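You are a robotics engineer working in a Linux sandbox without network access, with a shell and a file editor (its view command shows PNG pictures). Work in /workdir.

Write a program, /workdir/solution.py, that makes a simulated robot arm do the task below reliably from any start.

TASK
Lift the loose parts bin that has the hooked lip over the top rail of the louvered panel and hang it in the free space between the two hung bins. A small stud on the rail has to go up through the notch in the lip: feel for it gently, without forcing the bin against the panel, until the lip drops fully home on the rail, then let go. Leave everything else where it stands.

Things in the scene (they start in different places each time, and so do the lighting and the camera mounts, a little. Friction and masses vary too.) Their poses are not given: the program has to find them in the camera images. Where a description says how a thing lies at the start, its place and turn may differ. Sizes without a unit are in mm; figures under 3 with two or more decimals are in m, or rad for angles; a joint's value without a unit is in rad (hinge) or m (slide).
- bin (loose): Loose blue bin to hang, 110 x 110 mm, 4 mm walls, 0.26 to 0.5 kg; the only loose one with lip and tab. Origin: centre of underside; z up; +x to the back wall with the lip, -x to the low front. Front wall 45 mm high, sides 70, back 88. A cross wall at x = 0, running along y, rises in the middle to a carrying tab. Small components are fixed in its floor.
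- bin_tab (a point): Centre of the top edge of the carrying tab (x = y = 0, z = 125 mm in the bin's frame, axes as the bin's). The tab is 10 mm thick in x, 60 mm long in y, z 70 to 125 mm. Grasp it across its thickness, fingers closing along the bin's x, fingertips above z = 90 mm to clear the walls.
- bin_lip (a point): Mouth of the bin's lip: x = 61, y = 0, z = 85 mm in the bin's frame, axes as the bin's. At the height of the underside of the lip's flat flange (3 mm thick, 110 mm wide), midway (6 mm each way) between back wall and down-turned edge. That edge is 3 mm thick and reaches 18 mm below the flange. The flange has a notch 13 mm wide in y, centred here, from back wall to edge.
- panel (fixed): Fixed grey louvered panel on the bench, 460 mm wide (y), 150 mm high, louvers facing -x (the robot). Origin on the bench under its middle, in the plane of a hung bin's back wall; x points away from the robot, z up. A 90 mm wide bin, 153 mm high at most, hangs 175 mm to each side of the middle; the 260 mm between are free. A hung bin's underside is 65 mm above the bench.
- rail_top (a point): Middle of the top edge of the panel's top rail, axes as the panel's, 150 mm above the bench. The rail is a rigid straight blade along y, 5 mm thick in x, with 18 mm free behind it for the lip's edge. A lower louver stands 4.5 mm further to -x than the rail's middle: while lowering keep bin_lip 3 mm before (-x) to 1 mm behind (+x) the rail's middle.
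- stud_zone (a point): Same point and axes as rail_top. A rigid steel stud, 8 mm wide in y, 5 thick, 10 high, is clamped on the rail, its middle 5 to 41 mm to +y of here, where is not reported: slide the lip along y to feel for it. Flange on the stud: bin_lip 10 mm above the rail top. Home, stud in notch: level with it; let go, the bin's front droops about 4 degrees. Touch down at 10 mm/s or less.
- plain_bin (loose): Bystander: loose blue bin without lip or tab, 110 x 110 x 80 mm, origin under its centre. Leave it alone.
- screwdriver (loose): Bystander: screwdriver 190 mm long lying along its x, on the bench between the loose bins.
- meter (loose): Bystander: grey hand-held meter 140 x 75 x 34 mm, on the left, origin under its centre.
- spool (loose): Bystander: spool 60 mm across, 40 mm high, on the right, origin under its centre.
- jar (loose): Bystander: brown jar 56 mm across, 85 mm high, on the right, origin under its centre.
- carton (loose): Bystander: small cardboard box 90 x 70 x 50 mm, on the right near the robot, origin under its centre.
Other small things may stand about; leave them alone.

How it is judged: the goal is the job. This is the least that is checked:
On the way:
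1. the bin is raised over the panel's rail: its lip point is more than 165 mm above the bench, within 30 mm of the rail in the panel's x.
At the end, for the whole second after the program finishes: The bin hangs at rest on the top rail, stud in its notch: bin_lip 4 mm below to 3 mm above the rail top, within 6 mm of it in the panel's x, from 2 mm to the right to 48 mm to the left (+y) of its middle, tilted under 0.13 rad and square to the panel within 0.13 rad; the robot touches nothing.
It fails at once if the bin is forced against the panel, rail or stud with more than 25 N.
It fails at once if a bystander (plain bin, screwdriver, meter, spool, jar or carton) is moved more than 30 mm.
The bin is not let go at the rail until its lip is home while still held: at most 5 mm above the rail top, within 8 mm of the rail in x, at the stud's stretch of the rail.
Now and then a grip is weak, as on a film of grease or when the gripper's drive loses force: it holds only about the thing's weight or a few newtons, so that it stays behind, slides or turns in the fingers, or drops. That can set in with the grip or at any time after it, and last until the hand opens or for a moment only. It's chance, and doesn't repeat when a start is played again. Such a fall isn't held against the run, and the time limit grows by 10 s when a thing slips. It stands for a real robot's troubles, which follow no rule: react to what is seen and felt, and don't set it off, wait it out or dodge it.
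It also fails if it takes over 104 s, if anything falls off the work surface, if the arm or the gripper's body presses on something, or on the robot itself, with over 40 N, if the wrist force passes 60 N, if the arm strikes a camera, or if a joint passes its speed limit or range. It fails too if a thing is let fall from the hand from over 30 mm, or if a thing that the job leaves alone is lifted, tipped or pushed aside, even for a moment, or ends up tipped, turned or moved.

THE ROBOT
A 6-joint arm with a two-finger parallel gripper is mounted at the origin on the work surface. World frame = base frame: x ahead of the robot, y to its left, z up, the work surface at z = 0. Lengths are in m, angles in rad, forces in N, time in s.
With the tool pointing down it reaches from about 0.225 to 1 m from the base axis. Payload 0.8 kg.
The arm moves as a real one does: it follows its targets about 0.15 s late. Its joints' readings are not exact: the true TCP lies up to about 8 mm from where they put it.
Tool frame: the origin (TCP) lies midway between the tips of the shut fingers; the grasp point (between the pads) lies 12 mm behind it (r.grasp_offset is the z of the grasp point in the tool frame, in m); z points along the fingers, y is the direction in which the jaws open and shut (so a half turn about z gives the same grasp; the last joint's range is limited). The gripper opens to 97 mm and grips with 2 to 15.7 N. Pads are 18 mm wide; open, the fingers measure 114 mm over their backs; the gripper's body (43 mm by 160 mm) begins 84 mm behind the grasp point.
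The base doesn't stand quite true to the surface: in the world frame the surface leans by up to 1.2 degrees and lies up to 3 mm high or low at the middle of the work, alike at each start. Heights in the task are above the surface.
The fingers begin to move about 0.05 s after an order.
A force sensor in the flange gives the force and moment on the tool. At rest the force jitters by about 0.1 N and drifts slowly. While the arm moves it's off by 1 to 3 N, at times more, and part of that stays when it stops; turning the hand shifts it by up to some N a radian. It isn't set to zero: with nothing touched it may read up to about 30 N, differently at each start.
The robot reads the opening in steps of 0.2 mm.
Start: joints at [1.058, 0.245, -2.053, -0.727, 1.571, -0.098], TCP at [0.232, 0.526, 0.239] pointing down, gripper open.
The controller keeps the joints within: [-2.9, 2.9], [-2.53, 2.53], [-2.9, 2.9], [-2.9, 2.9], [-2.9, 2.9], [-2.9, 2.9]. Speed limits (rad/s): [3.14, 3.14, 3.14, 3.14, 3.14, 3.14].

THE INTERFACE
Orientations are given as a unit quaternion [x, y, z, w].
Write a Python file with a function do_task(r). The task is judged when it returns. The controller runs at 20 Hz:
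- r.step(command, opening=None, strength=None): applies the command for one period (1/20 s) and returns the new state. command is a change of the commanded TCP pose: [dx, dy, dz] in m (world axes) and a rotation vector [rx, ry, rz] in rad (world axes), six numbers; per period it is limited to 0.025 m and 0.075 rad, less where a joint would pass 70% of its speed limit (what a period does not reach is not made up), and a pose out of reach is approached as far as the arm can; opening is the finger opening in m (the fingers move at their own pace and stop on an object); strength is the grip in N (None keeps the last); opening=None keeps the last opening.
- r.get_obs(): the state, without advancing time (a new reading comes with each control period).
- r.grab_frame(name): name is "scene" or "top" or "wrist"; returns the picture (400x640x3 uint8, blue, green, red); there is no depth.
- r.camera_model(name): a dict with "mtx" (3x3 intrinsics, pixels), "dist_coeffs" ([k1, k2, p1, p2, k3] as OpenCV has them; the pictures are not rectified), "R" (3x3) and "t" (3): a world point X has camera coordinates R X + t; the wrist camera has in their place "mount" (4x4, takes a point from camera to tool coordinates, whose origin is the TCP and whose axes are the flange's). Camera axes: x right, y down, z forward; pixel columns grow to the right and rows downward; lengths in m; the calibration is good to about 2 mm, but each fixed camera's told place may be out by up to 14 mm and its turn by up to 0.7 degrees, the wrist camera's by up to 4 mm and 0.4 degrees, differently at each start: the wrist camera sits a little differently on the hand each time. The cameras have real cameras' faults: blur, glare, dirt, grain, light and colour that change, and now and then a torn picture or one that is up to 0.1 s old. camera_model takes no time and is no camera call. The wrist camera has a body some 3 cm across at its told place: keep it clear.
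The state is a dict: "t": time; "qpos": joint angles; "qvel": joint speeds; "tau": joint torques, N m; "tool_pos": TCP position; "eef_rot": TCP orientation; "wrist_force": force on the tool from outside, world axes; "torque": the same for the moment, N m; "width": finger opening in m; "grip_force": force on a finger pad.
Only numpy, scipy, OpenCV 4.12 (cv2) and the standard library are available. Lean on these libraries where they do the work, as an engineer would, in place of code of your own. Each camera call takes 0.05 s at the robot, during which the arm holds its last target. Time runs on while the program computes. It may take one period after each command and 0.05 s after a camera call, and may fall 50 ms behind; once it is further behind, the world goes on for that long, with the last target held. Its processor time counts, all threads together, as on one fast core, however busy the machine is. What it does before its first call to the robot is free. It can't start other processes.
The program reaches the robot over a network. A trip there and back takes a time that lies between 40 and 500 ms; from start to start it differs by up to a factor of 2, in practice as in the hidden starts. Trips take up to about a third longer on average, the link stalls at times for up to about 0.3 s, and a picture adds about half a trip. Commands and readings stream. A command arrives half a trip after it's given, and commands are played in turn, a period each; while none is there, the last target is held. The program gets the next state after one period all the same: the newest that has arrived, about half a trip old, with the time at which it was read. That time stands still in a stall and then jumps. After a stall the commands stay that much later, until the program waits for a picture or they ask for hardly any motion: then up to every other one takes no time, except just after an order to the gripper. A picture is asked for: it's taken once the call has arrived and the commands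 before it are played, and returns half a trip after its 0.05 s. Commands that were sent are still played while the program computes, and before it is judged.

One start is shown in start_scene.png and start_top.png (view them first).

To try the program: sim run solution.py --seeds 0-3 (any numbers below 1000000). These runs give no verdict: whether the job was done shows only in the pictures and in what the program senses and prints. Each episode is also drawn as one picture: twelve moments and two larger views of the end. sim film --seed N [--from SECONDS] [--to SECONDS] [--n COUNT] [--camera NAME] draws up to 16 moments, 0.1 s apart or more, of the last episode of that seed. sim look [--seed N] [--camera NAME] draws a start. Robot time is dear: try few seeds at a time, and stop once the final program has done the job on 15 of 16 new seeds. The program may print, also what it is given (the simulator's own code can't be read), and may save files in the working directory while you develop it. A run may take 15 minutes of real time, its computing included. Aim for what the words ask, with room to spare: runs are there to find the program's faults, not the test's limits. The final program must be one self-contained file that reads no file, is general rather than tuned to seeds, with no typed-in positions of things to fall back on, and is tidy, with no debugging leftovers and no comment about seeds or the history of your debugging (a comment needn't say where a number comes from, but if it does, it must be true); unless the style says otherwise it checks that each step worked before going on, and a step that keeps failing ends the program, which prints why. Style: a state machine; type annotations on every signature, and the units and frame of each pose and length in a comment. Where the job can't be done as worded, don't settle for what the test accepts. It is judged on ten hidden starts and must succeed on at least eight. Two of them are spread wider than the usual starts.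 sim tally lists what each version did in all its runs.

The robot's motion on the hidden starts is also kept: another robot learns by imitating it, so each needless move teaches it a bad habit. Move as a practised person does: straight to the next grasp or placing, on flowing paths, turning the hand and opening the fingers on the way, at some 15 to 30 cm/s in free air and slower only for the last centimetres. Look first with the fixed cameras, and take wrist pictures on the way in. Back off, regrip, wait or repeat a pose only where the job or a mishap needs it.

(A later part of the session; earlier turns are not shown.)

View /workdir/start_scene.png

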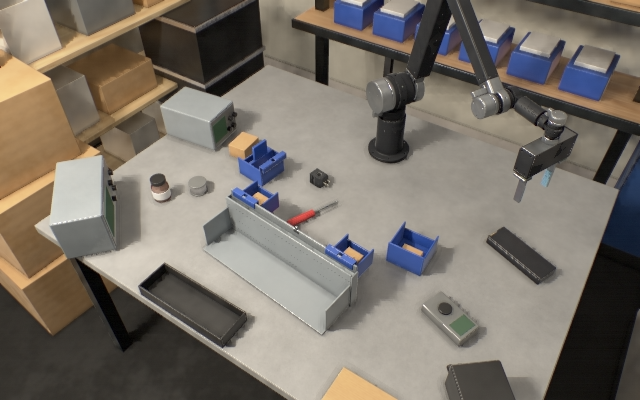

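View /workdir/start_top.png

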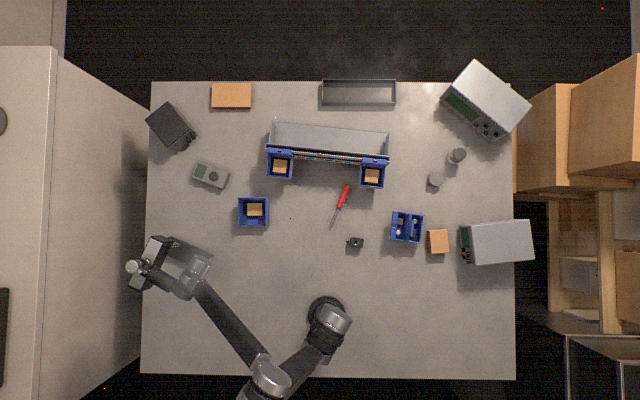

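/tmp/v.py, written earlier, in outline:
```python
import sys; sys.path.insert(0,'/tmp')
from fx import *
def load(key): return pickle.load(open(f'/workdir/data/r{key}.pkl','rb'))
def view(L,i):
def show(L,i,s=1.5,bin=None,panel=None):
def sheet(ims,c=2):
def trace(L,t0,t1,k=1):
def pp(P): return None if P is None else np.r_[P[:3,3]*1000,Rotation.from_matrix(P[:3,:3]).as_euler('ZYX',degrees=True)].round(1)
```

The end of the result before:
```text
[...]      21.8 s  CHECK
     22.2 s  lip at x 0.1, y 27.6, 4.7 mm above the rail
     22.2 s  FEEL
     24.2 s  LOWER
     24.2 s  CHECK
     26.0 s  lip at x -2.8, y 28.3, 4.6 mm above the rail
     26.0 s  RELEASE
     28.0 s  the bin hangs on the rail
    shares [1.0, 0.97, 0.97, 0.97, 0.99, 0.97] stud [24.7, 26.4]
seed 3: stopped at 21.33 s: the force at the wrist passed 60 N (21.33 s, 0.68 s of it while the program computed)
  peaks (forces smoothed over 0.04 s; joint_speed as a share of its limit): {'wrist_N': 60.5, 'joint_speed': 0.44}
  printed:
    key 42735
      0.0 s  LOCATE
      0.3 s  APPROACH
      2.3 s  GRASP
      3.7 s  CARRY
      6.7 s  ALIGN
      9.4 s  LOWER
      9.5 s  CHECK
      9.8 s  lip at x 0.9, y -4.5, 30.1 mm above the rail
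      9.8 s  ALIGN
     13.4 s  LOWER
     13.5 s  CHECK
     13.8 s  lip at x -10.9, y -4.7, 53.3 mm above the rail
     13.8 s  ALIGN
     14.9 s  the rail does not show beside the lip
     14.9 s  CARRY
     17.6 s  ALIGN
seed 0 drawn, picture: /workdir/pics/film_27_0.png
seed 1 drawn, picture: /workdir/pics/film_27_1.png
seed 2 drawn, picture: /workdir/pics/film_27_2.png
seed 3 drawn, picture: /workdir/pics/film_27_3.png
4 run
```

```bash
cd /tmp; python3 v.py 20026:3,4,5 42735:3,4,5;  python3 -c "
from v import *
for k in (20026,42735): L=load(k);L['ev']=[e for e in L['ev'] if e[1]<6];events(L)
for k in (307473,89297): L=load(k);L['ev']=[e for e in L['ev'] if e[0] in('fit_rail','find_slot')];events(L)"
```

View /tmp/a.png

```text
find_panel 1 [699.1 -35.9   0.   -9.6   0.    0. ]
find_bin 1 [433.1 193.4   0.   75.    0.    0. ]
fit_bin 2 1.0 [413.6 189.8  -1.2  74.3  -1.    0.5] tool in bin [ 13.  -16.  185.3 -89.2  -0.6 179. ]
fit_bin 3 0.92 [561.2   2.3 108.1  -9.6   2.1   1.4] tool in bin [  0.6  -0.3  97.  -90.   -0.3 179.6]
find_slot 3 [654.3 -35.7  -6.6  -8.6   0.4   1.1]
fit_rail 3 [654.3 -35.7  -6.6  -8.9   0.4   1.1]
fit_bin 4 0.93 [577.8 -31.7 107.4  -8.9   1.9   0.7] tool in bin [  1.   -0.4  96.7 -90.    0.  179.2]
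fit_rail 4 [677.1 -38.1 -56.5  -8.9   0.4   1.2]
fit_bin 5 0.91 [605.8 -33.2  43.6  -8.5   4.2   2.1] tool in bin [   0.5    0.3   97.9  -90.2   -0.9 -179.7]
Traceback (most recent call last):
  File "/tmp/v.py", line 29, in <module>
    sheet([show(load(a.split(':')[0]),int(i)) for a in sys.argv[1:] for i in a.split(':')[1].split(',')])
                ~~~~^^^^^^^^^^^^^^^^^
  File "/tmp/v.py", line 3, in load
    def load(key): return pickle.load(open(f'/workdir/data/r{key}.pkl','rb'))
                                      ~~~~^^^^^^^^^^^^^^^^^^^^^^^^^^^^^^^^^^
FileNotFoundError: [Errno 2] No such file or directory: '/workdir/data/r42735.pkl'
Traceback (most recent call last):
  File "<string>", line 3, in <module>
    for k in (20026,42735): L=load(k);L['ev']=[e for e in L['ev'] if e[1]<6];events(L)
                              ~~~~^^^
  File "/tmp/v.py", line 3, in load
    def load(key): return pickle.load(open(f'/workdir/data/r{key}.pkl','rb'))
                                      ~~~~^^^^^^^^^^^^^^^^^^^^^^^^^^^^^^^^^^
FileNotFoundError: [Errno 2] No such file or directory: '/workdir/data/r42735.pkl'
```

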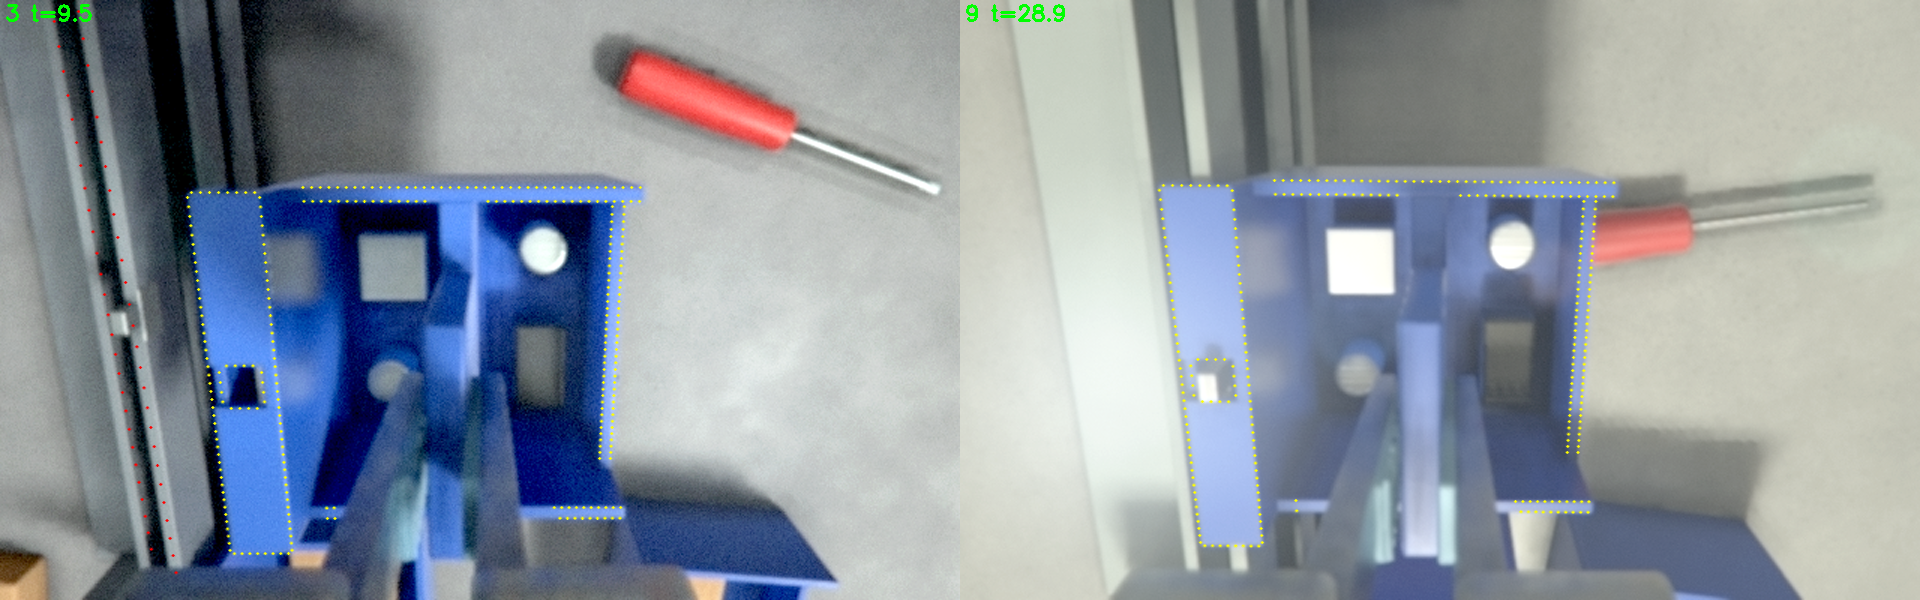

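```bash
cd /tmp; python3 v.py 20026:3,4 307473:3,4;  python3 -c "
from v import *
for k in (307473,89297): L=load(k);L['ev']=[e for e in L['ev'] if e[0] in('fit_rail','find_slot')];events(L)
trace(load(307473),11.3,24,5)"
```

View /tmp/a.png

```text
find_slot 3 [681.2  68.2  -2.7   7.9  -0.3   1.2]
fit_rail 3 [681.7  68.2  -2.7   8.2  -0.3   1.2]
fit_rail 4 [681.3  67.4  -1.9   8.1  -0.3   0.9]
find_slot 3 [554.5  24.5  -5.1  -8.    0.5   1.1]
fit_rail 3 [554.3  24.5  -5.1  -7.7   0.5   1.1]
fit_rail 4 [557.2  24.5 -10.1  -7.6   0.5   1.2]
11.35 ALIGN [ 0.   0.  -1.5] [-7.8 15.6 44.9] [-4.6 -0.6 -7. ] [ 0.02 -0.01 -0.07] 9.8 15.7
11.58 ALIGN [ 0.  0. -0.] [-1.2 12.8 40.6] [-4.9 -1.  -6.7] [ 0.01  0.   -0.08] 9.8 15.7
11.85 LOWER [-0.2  0.1  0. ] [ 1.2 14.6 38.1] [-5.6 -2.1 -6.3] [ 0.03  0.   -0.07] 9.8 15.7
12.11 LOWER [-0.2 -0.  -0. ] [ 1.4 16.2 38.1] [-5.  -1.6 -7.1] [ 0.04  0.02 -0.09] 9.8 15.7
12.36 LOWER [ 0.  -0.  -0.2] [-1.1 16.7 35.7] [-5.  -1.4 -6.3] [ 0.03  0.01 -0.08] 9.8 15.7
12.60 LOWER [ 0.1 -0.  -0.1] [-1.8 16.8 35. ] [-5.4 -1.2 -5.5] [ 0.02 -0.   -0.08] 9.8 15.7
12.85 LOWER [ 0.1 -0.  -0.2] [-1.6 16.8 35.2] [-5.3 -0.8 -5.7] [ 0.04 -0.   -0.08] 9.8 15.7
13.09 LOWER [ 0.1 -0.  -0.2] [-1.3 16.8 35.4] [-5.2 -0.9 -5.9] [ 0.05  0.04 -0.09] 9.8 15.7
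13.36 LOWER [ 0.  -0.  -0.2] [-1.1 16.7 33.5] [-4.7 -1.2 -6.1] [ 0.03  0.   -0.08] 9.8 15.7
13.61 LOWER [ 0.  -0.  -0.2] [-0.7 16.7 32.2] [-4.7 -1.2 -6.4] [ 0.05 -0.   -0.07] 9.8 15.7
13.85 LOWER [-0.  -0.  -0.2] [-0.2 16.7 31.4] [-4.8 -0.5 -7.2] [ 0.04 -0.   -0.07] 9.8 15.7
14.11 LOWER [-0.   0.  -0.2] [-0.4 15.9 30.2] [-5.  -1.3 -6.4] [ 0.03  0.   -0.08] 9.8 15.7
14.36 LOWER [-0.   0.1 -0.2] [-0.8 15.1 29. ] [-5.6 -1.1 -6.4] [ 0.04  0.02 -0.08] 9.8 15.7
14.60 LOWER [ 0.   0.1 -0.2] [-0.9 15.  27.7] [-4.9 -0.6 -6.9] [ 0.04  0.01 -0.07] 9.8 15.7
14.86 LOWER [ 0.   0.1 -0.2] [-0.9 15.  26.6] [-5.  -0.8 -6.5] [ 0.05  0.01 -0.07] 9.8 15.7
15.11 LOWER [-0.   0.1 -0.2] [-0.8 15.  25.6] [-5.4 -2.1 -6.1] [ 0.03  0.02 -0.08] 9.8 15.7
15.36 LOWER [-0.   0.1 -0.2] [-0.8 14.9 24.6] [-4.9 -1.5 -6.7] [ 0.04  0.01 -0.07] 9.8 15.7
15.53 LOWER [-0.   0.1 -0.2] [-0.7 15.3 23.7] [-5.1 -1.2 -6.9] [ 0.06 -0.01 -0.08] 9.8 15.7
15.86 LOWER [ 0.  -0.1 -0.2] [-0.7 17.  22.8] [-6.1 -1.1 -7. ] [ 0.07  0.01 -0.09] 9.8 15.7
16.10 LOWER [ 0.  -0.1 -0.2] [-0.7 17.5 21.9] [-5.8 -1.9 -6.2] [ 0.04  0.01 -0.1 ] 9.8 15.7
16.36 LOWER [ 0.  -0.1 -0.1] [-0.7 17.5 20.9] [-5.6 -1.5 -6.5] [ 0.03  0.02 -0.09] 9.8 15.7
16.60 LOWER [ 0.  -0.1 -0.1] [-0.6 17.5 20.2] [-5.5 -1.3 -6.3] [ 0.03  0.01 -0.09] 9.8 15.7
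16.84 LOWER [ 0.  -0.1 -0.1] [-0.7 17.6 19.5] [-5.5 -1.3 -6.4] [ 0.02  0.   -0.09] 9.8 15.7
17.11 LOWER [ 0.  -0.1 -0.1] [-0.7 17.5 18.7] [-5.4 -1.1 -6.4] [ 0.06  0.01 -0.09] 9.8 15.7
17.35 LOWER [-0.   0.1 -0.2] [-0.7 15.4 18. ] [-4.8 -1.2 -7.4] [ 0.04 -0.01 -0.09] 9.8 15.7
17.60 LOWER [-0.   0.1 -0.1] [-0.7 14.7 17.2] [-4.9 -1.  -6.3] [ 0.04  0.01 -0.07] 9.8 15.7
17.82 LOWER [-0.   0.1 -0.1] [-0.7 14.7 16.1] [-5.1 -0.2 -6.5] [ 0.04  0.01 -0.08] 9.8 15.7
18.10 LOWER [-0.   0.1 -0.1] [-0.7 14.7 15.4] [-5.  -0.8 -6.4] [ 0.04 -0.   -0.09] 9.8 15.7
18.34 LOWER [-0.   0.1 -0.1] [-0.7 14.6 14.7] [-5.  -1.4 -5.9] [ 0.04  0.01 -0.08] 9.8 15.7
18.60 LOWER [-0.   0.1 -0.1] [-0.7 14.7 14. ] [-5.4 -1.4 -6.6] [ 0.04 -0.   -0.09] 9.8 15.7
18.86 LOWER [ 0.  -0.  -0.2] [-0.7 16.7 13.4] [-4.8 -1.8 -6.4] [ 0.05  0.   -0.08] 9.8 15.7
19.11 LOWER [ 0.  -0.1 -0.2] [-0.7 17.5 12.4] [-5.1 -2.4 -6.8] [ 0.03  0.01 -0.07] 9.8 15.7
19.35 LOWER [ 0.  -0.1 -0.2] [-0.7 17.5 11.4] [-4.5 -1.5 -6.7] [ 0.05  0.   -0.06] 9.8 15.7
19.61 LOWER [ 0.  -0.1 -0.2] [-0.7 17.5 10.7] [-5.  -1.8 -6.5] [ 0.05  0.   -0.08] 9.8 15.7
19.86 LOWER [ 0.  -0.1 -0.2] [-0.7 17.4  9.9] [-5.2 -2.1 -7.1] [ 0.07  0.01 -0.06] 9.8 15.7
20.10 LOWER [ 0.  -0.1 -0.2] [-0.7 17.5  9.1] [-5.5 -1.2 -7.3] [ 0.09  0.01 -0.08] 9.8 15.7
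20.35 LOWER [-0.   0.  -0.2] [-0.7 15.8  8.3] [-5.2 -1.1 -7.2] [ 0.04  0.02 -0.09] 9.8 15.7
20.61 LOWER [-0.   0.1 -0.1] [-0.7 14.7  7.3] [-4.9 -1.9 -6.5] [ 0.03 -0.01 -0.07] 9.8 15.7
20.86 LOWER [-0.   0.1 -0.1] [-0.8 14.7  6.3] [-5.3 -2.1 -6.6] [ 0.05 -0.   -0.1 ] 9.8 15.7
21.10 LOWER [-0.   0.1 -0.1] [-0.7 14.7  5.6] [-5.  -2.  -6.4] [ 0.04 -0.   -0.08] 9.8 15.7
21.36 LOWER [-0.   0.1 -0.1] [-0.7 14.6  4.8] [-5.1 -1.4 -6.7] [ 0.03 -0.01 -0.08] 9.8 15.7
21.61 LOWER [-0.   0.1 -0.1] [-0.7 14.5  4.1] [-5.1 -1.6 -5.9] [-0.02  0.   -0.09] 9.8 15.7
21.86 LOWER [ 0.  -0.  -0.2] [-0.7 16.2  3.5] [-5.2 -0.7 -5.9] [ 0.05  0.   -0.07] 9.8 15.7
22.09 LOWER [ 0.  -0.1 -0.2] [-0.6 17.5  2.7] [-5.  -1.2 -6.5] [ 0.05  0.   -0.07] 9.8 15.7
22.35 LOWER [ 0.  -0.1 -0.2] [-0.7 17.5  1.6] [-5.  -1.5 -6. ] [ 0.04 -0.   -0.06] 9.8 15.7
22.60 LOWER [ 0.  -0.1 -0.2] [-0.6 17.5  0.8] [-5.4 -0.8 -5.9] [ 0.03  0.02 -0.09] 9.8 15.7
22.84 LOWER [ 0.  -0.1 -0.2] [-0.7 17.5  0. ] [-4.7 -1.  -5.9] [ 0.04 -0.   -0.06] 9.8 15.7
23.11 LOWER [ 0.  -0.1 -0.1] [-0.7 17.6 -0.8] [-5.3 -0.5 -5.9] [ 0.03  0.01 -0.08] 9.8 15.7
23.36 LOWER [-0.  -0.  -0.2] [-0.6 16.4 -1.4] [-5.4 -1.  -5.5] [ 0.1  -0.01 -0.08] 9.8 15.7
23.61 LOWER [-0.   0.1 -0.2] [-0.2 15.  -1.6] [-5.5 -0.5 -4.2] [ 0.21 -0.   -0.05] 9.8 15.7
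```

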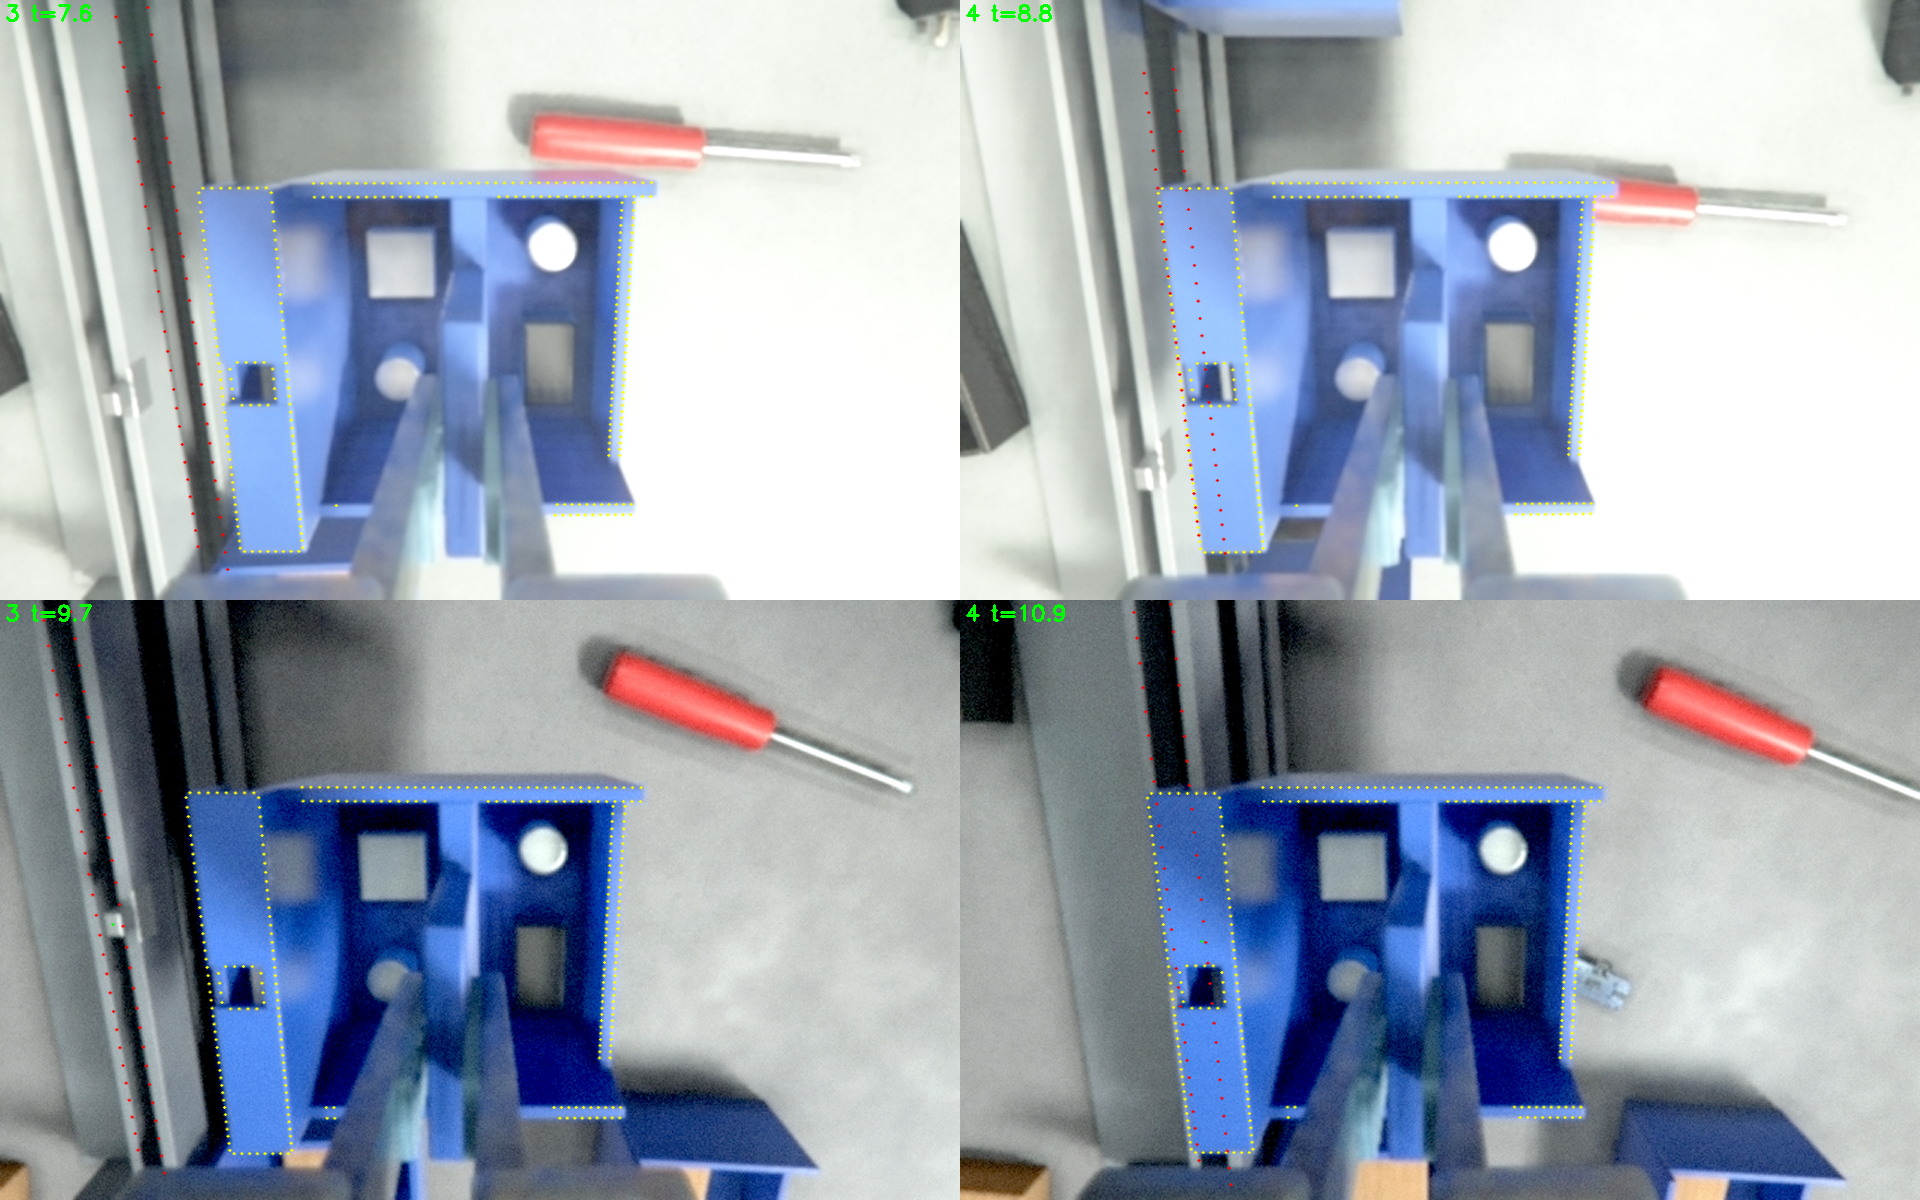

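```bash
cd /tmp; cat > t3.py <<'E'
from v import *
rows=[]
for key,dx,dz in ((20026,26.,1.),(307473,0,-.7),(89297,0,0)):
    L=load(key);v=view(L,3);P=[e[2] for e in L['ev'] if e[0]=='fit_rail'][0]@make_pose((dx*MM,0,dz*MM))
    xs=np.arange(-45,35,.1)*MM
    g=sample(v.grey,lines_along_rail(v,P,xs,RAIL_Z,np.arange(-40,90,.5)*MM));im=cv2.cvtColor(np.uint8(255*(g/g.max())**.7),cv2.COLOR_GRAY2BGR)
    p=np.log(np.median(g,0)+5);d=np.gradient(cv2.GaussianBlur(p[None],(0,0),3)[0])
    C=apply(inverse(P),v.pose[:3,3]);print(key,C*1000)
    for i in range(1,len(d)-1):
        if abs(d[i])>.006 and abs(d[i])==np.abs(d[max(0,i-8):i+9]).max():
            sl=(xs[i]-C[0])/(C[2]-RAIL_Z);print(f'  x {xs[i]*1e3:.1f} g {d[i]*10:.2f}  z at x=-2.5: {150-(-2.5-xs[i]*1e3)/sl:.1f}  x at 135: {xs[i]*1e3+15*sl:.1f}')
    cv2.polylines(im,[np.int32(np.c_[np.arange(len(p)),250-(p-p.min())/np.ptp(p)*240])],False,(0,0,255));rows.append(im)
cv2.imwrite('/tmp/a.png',np.vstack(rows))
L=load(89297);t=L['frames'][3][3]['t'];trace(L,t-.6,t+.3)
E
python3 t3.py
```

View /tmp/a.png

```text
20026 [-123.12   -43.256  362.856]
  x -31.2 g 0.09  z at x=-2.5: 83.5  x at 135: -24.7
  x -23.5 g -0.67  z at x=-2.5: 105.1  x at 135: -16.5
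  x -20.9 g -0.07  z at x=-2.5: 111.7  x at 135: -13.7
  x -18.8 g 0.51  z at x=-2.5: 116.7  x at 135: -11.4
  x -13.7 g 0.29  z at x=-2.5: 128.2  x at 135: -6.0
  x 0.6 g 0.11  z at x=-2.5: 155.3  x at 135: 9.3
  x 6.7 g -0.48  z at x=-2.5: 165.1  x at 135: 15.8
  x 9.7 g 0.18  z at x=-2.5: 169.6  x at 135: 19.1
  x 14.3 g 0.18  z at x=-2.5: 176.0  x at 135: 24.0
  x 18.6 g -0.12  z at x=-2.5: 181.7  x at 135: 28.6
307473 [-121.717  -44.959  364.879]
  x -41.1 g -0.14  z at x=-2.5: 47.1  x at 135: -35.5
  x -31.4 g 0.12  z at x=-2.5: 81.2  x at 135: -25.1
  x -24.9 g -1.07  z at x=-2.5: 100.3  x at 135: -18.1
  x -20.2 g 0.56  z at x=-2.5: 112.5  x at 135: -13.1
  x -15.9 g 0.11  z at x=-2.5: 122.8  x at 135: -8.5
  x -8.9 g 0.19  z at x=-2.5: 137.8  x at 135: -1.0
  x -3.1 g 0.28  z at x=-2.5: 148.9  x at 135: 5.2
  x 3.6 g -1.12  z at x=-2.5: 160.5  x at 135: 12.3
  x 7.2 g 0.50  z at x=-2.5: 166.2  x at 135: 16.2
  x 10.5 g 0.33  z at x=-2.5: 171.1  x at 135: 19.7
  x 15.2 g -0.25  z at x=-2.5: 177.8  x at 135: 24.8
  x 34.1 g -0.08  z at x=-2.5: 200.5  x at 135: 45.0
89297 [-121.158  -44.614  364.837]
  x -29.8 g -0.07  z at x=-2.5: 85.8  x at 135: -23.4
  x -28.7 g 0.09  z at x=-2.5: 89.1  x at 135: -22.2
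  x -26.4 g -0.38  z at x=-2.5: 95.8  x at 135: -19.8
  x -16.7 g 0.20  z at x=-2.5: 120.8  x at 135: -9.4
  x -2.9 g 0.34  z at x=-2.5: 149.3  x at 135: 5.4
  x 2.8 g -0.44  z at x=-2.5: 159.2  x at 135: 11.5
  x 10.5 g 0.42  z at x=-2.5: 171.2  x at 135: 19.7
  x 34.3 g -0.09  z at x=-2.5: 200.9  x at 135: 45.2
9.88 CARRY [0. 0. 0.] [-63.1  12.8  70.6] [ -3.4  -1.6 -15.1] [ 0.02 -0.14  0.03] 9.8 15.7
9.92 CARRY [0. 0. 0.] [-62.8  15.9  59.5] [ -3.7  -2.1 -13.9] [ 0.02 -0.18  0.04] 9.8 15.7
9.98 CARRY [0. 0. 0.] [-62.2  17.   56.8] [ -2.7  -1.6 -13.2] [ 0.04 -0.21  0.04] 9.8 15.7
10.03 CARRY [0. 0. 0.] [-60.9  18.9  52.8] [ -3.2  -0.4 -12.7] [ 0.02 -0.21  0.01] 9.8 15.7
10.07 CARRY [0. 0. 0.] [-60.4  20.   50.3] [ -2.7  -1.5 -13.4] [ 0.02 -0.2   0.02] 9.8 15.7
10.13 CARRY [0. 0. 0.] [-60.2  20.6  49. ] [ -2.5  -2.1 -13.9] [-0.02 -0.2   0.02] 9.8 15.7
10.17 CARRY [0. 0. 0.] [-60.1  21.3  47.4] [ -2.8  -1.7 -13.7] [-0.   -0.2   0.03] 9.8 15.7
10.57 ALIGN [ 0.2 -0.  -0. ] [-59.1  22.9  46.3] [ -3.   -1.9 -13.7] [ 0.01 -0.2   0.02] 9.8 15.7
10.62 ALIGN [ 0.9 -0.1 -0. ] [-59.1  23.   46.2] [ -2.9  -1.8 -13.6] [ 0.   -0.19  0.03] 9.8 15.7
10.67 ALIGN [ 2.1 -0.2 -0. ] [-59.1  23.   46.1] [ -2.8  -1.6 -13.7] [-0.01 -0.19  0.05] 9.8 15.7
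10.72 ALIGN [ 3.7 -0.4 -0.1] [-59.1  23.   46. ] [ -2.6  -1.4 -13.6] [-0.   -0.19  0.03] 9.8 15.7
10.76 ALIGN [ 5.3 -0.6 -0.1] [-59.1  23.   46. ] [ -2.8  -1.6 -13.7] [-0.   -0.2   0.03] 9.8 15.7
```

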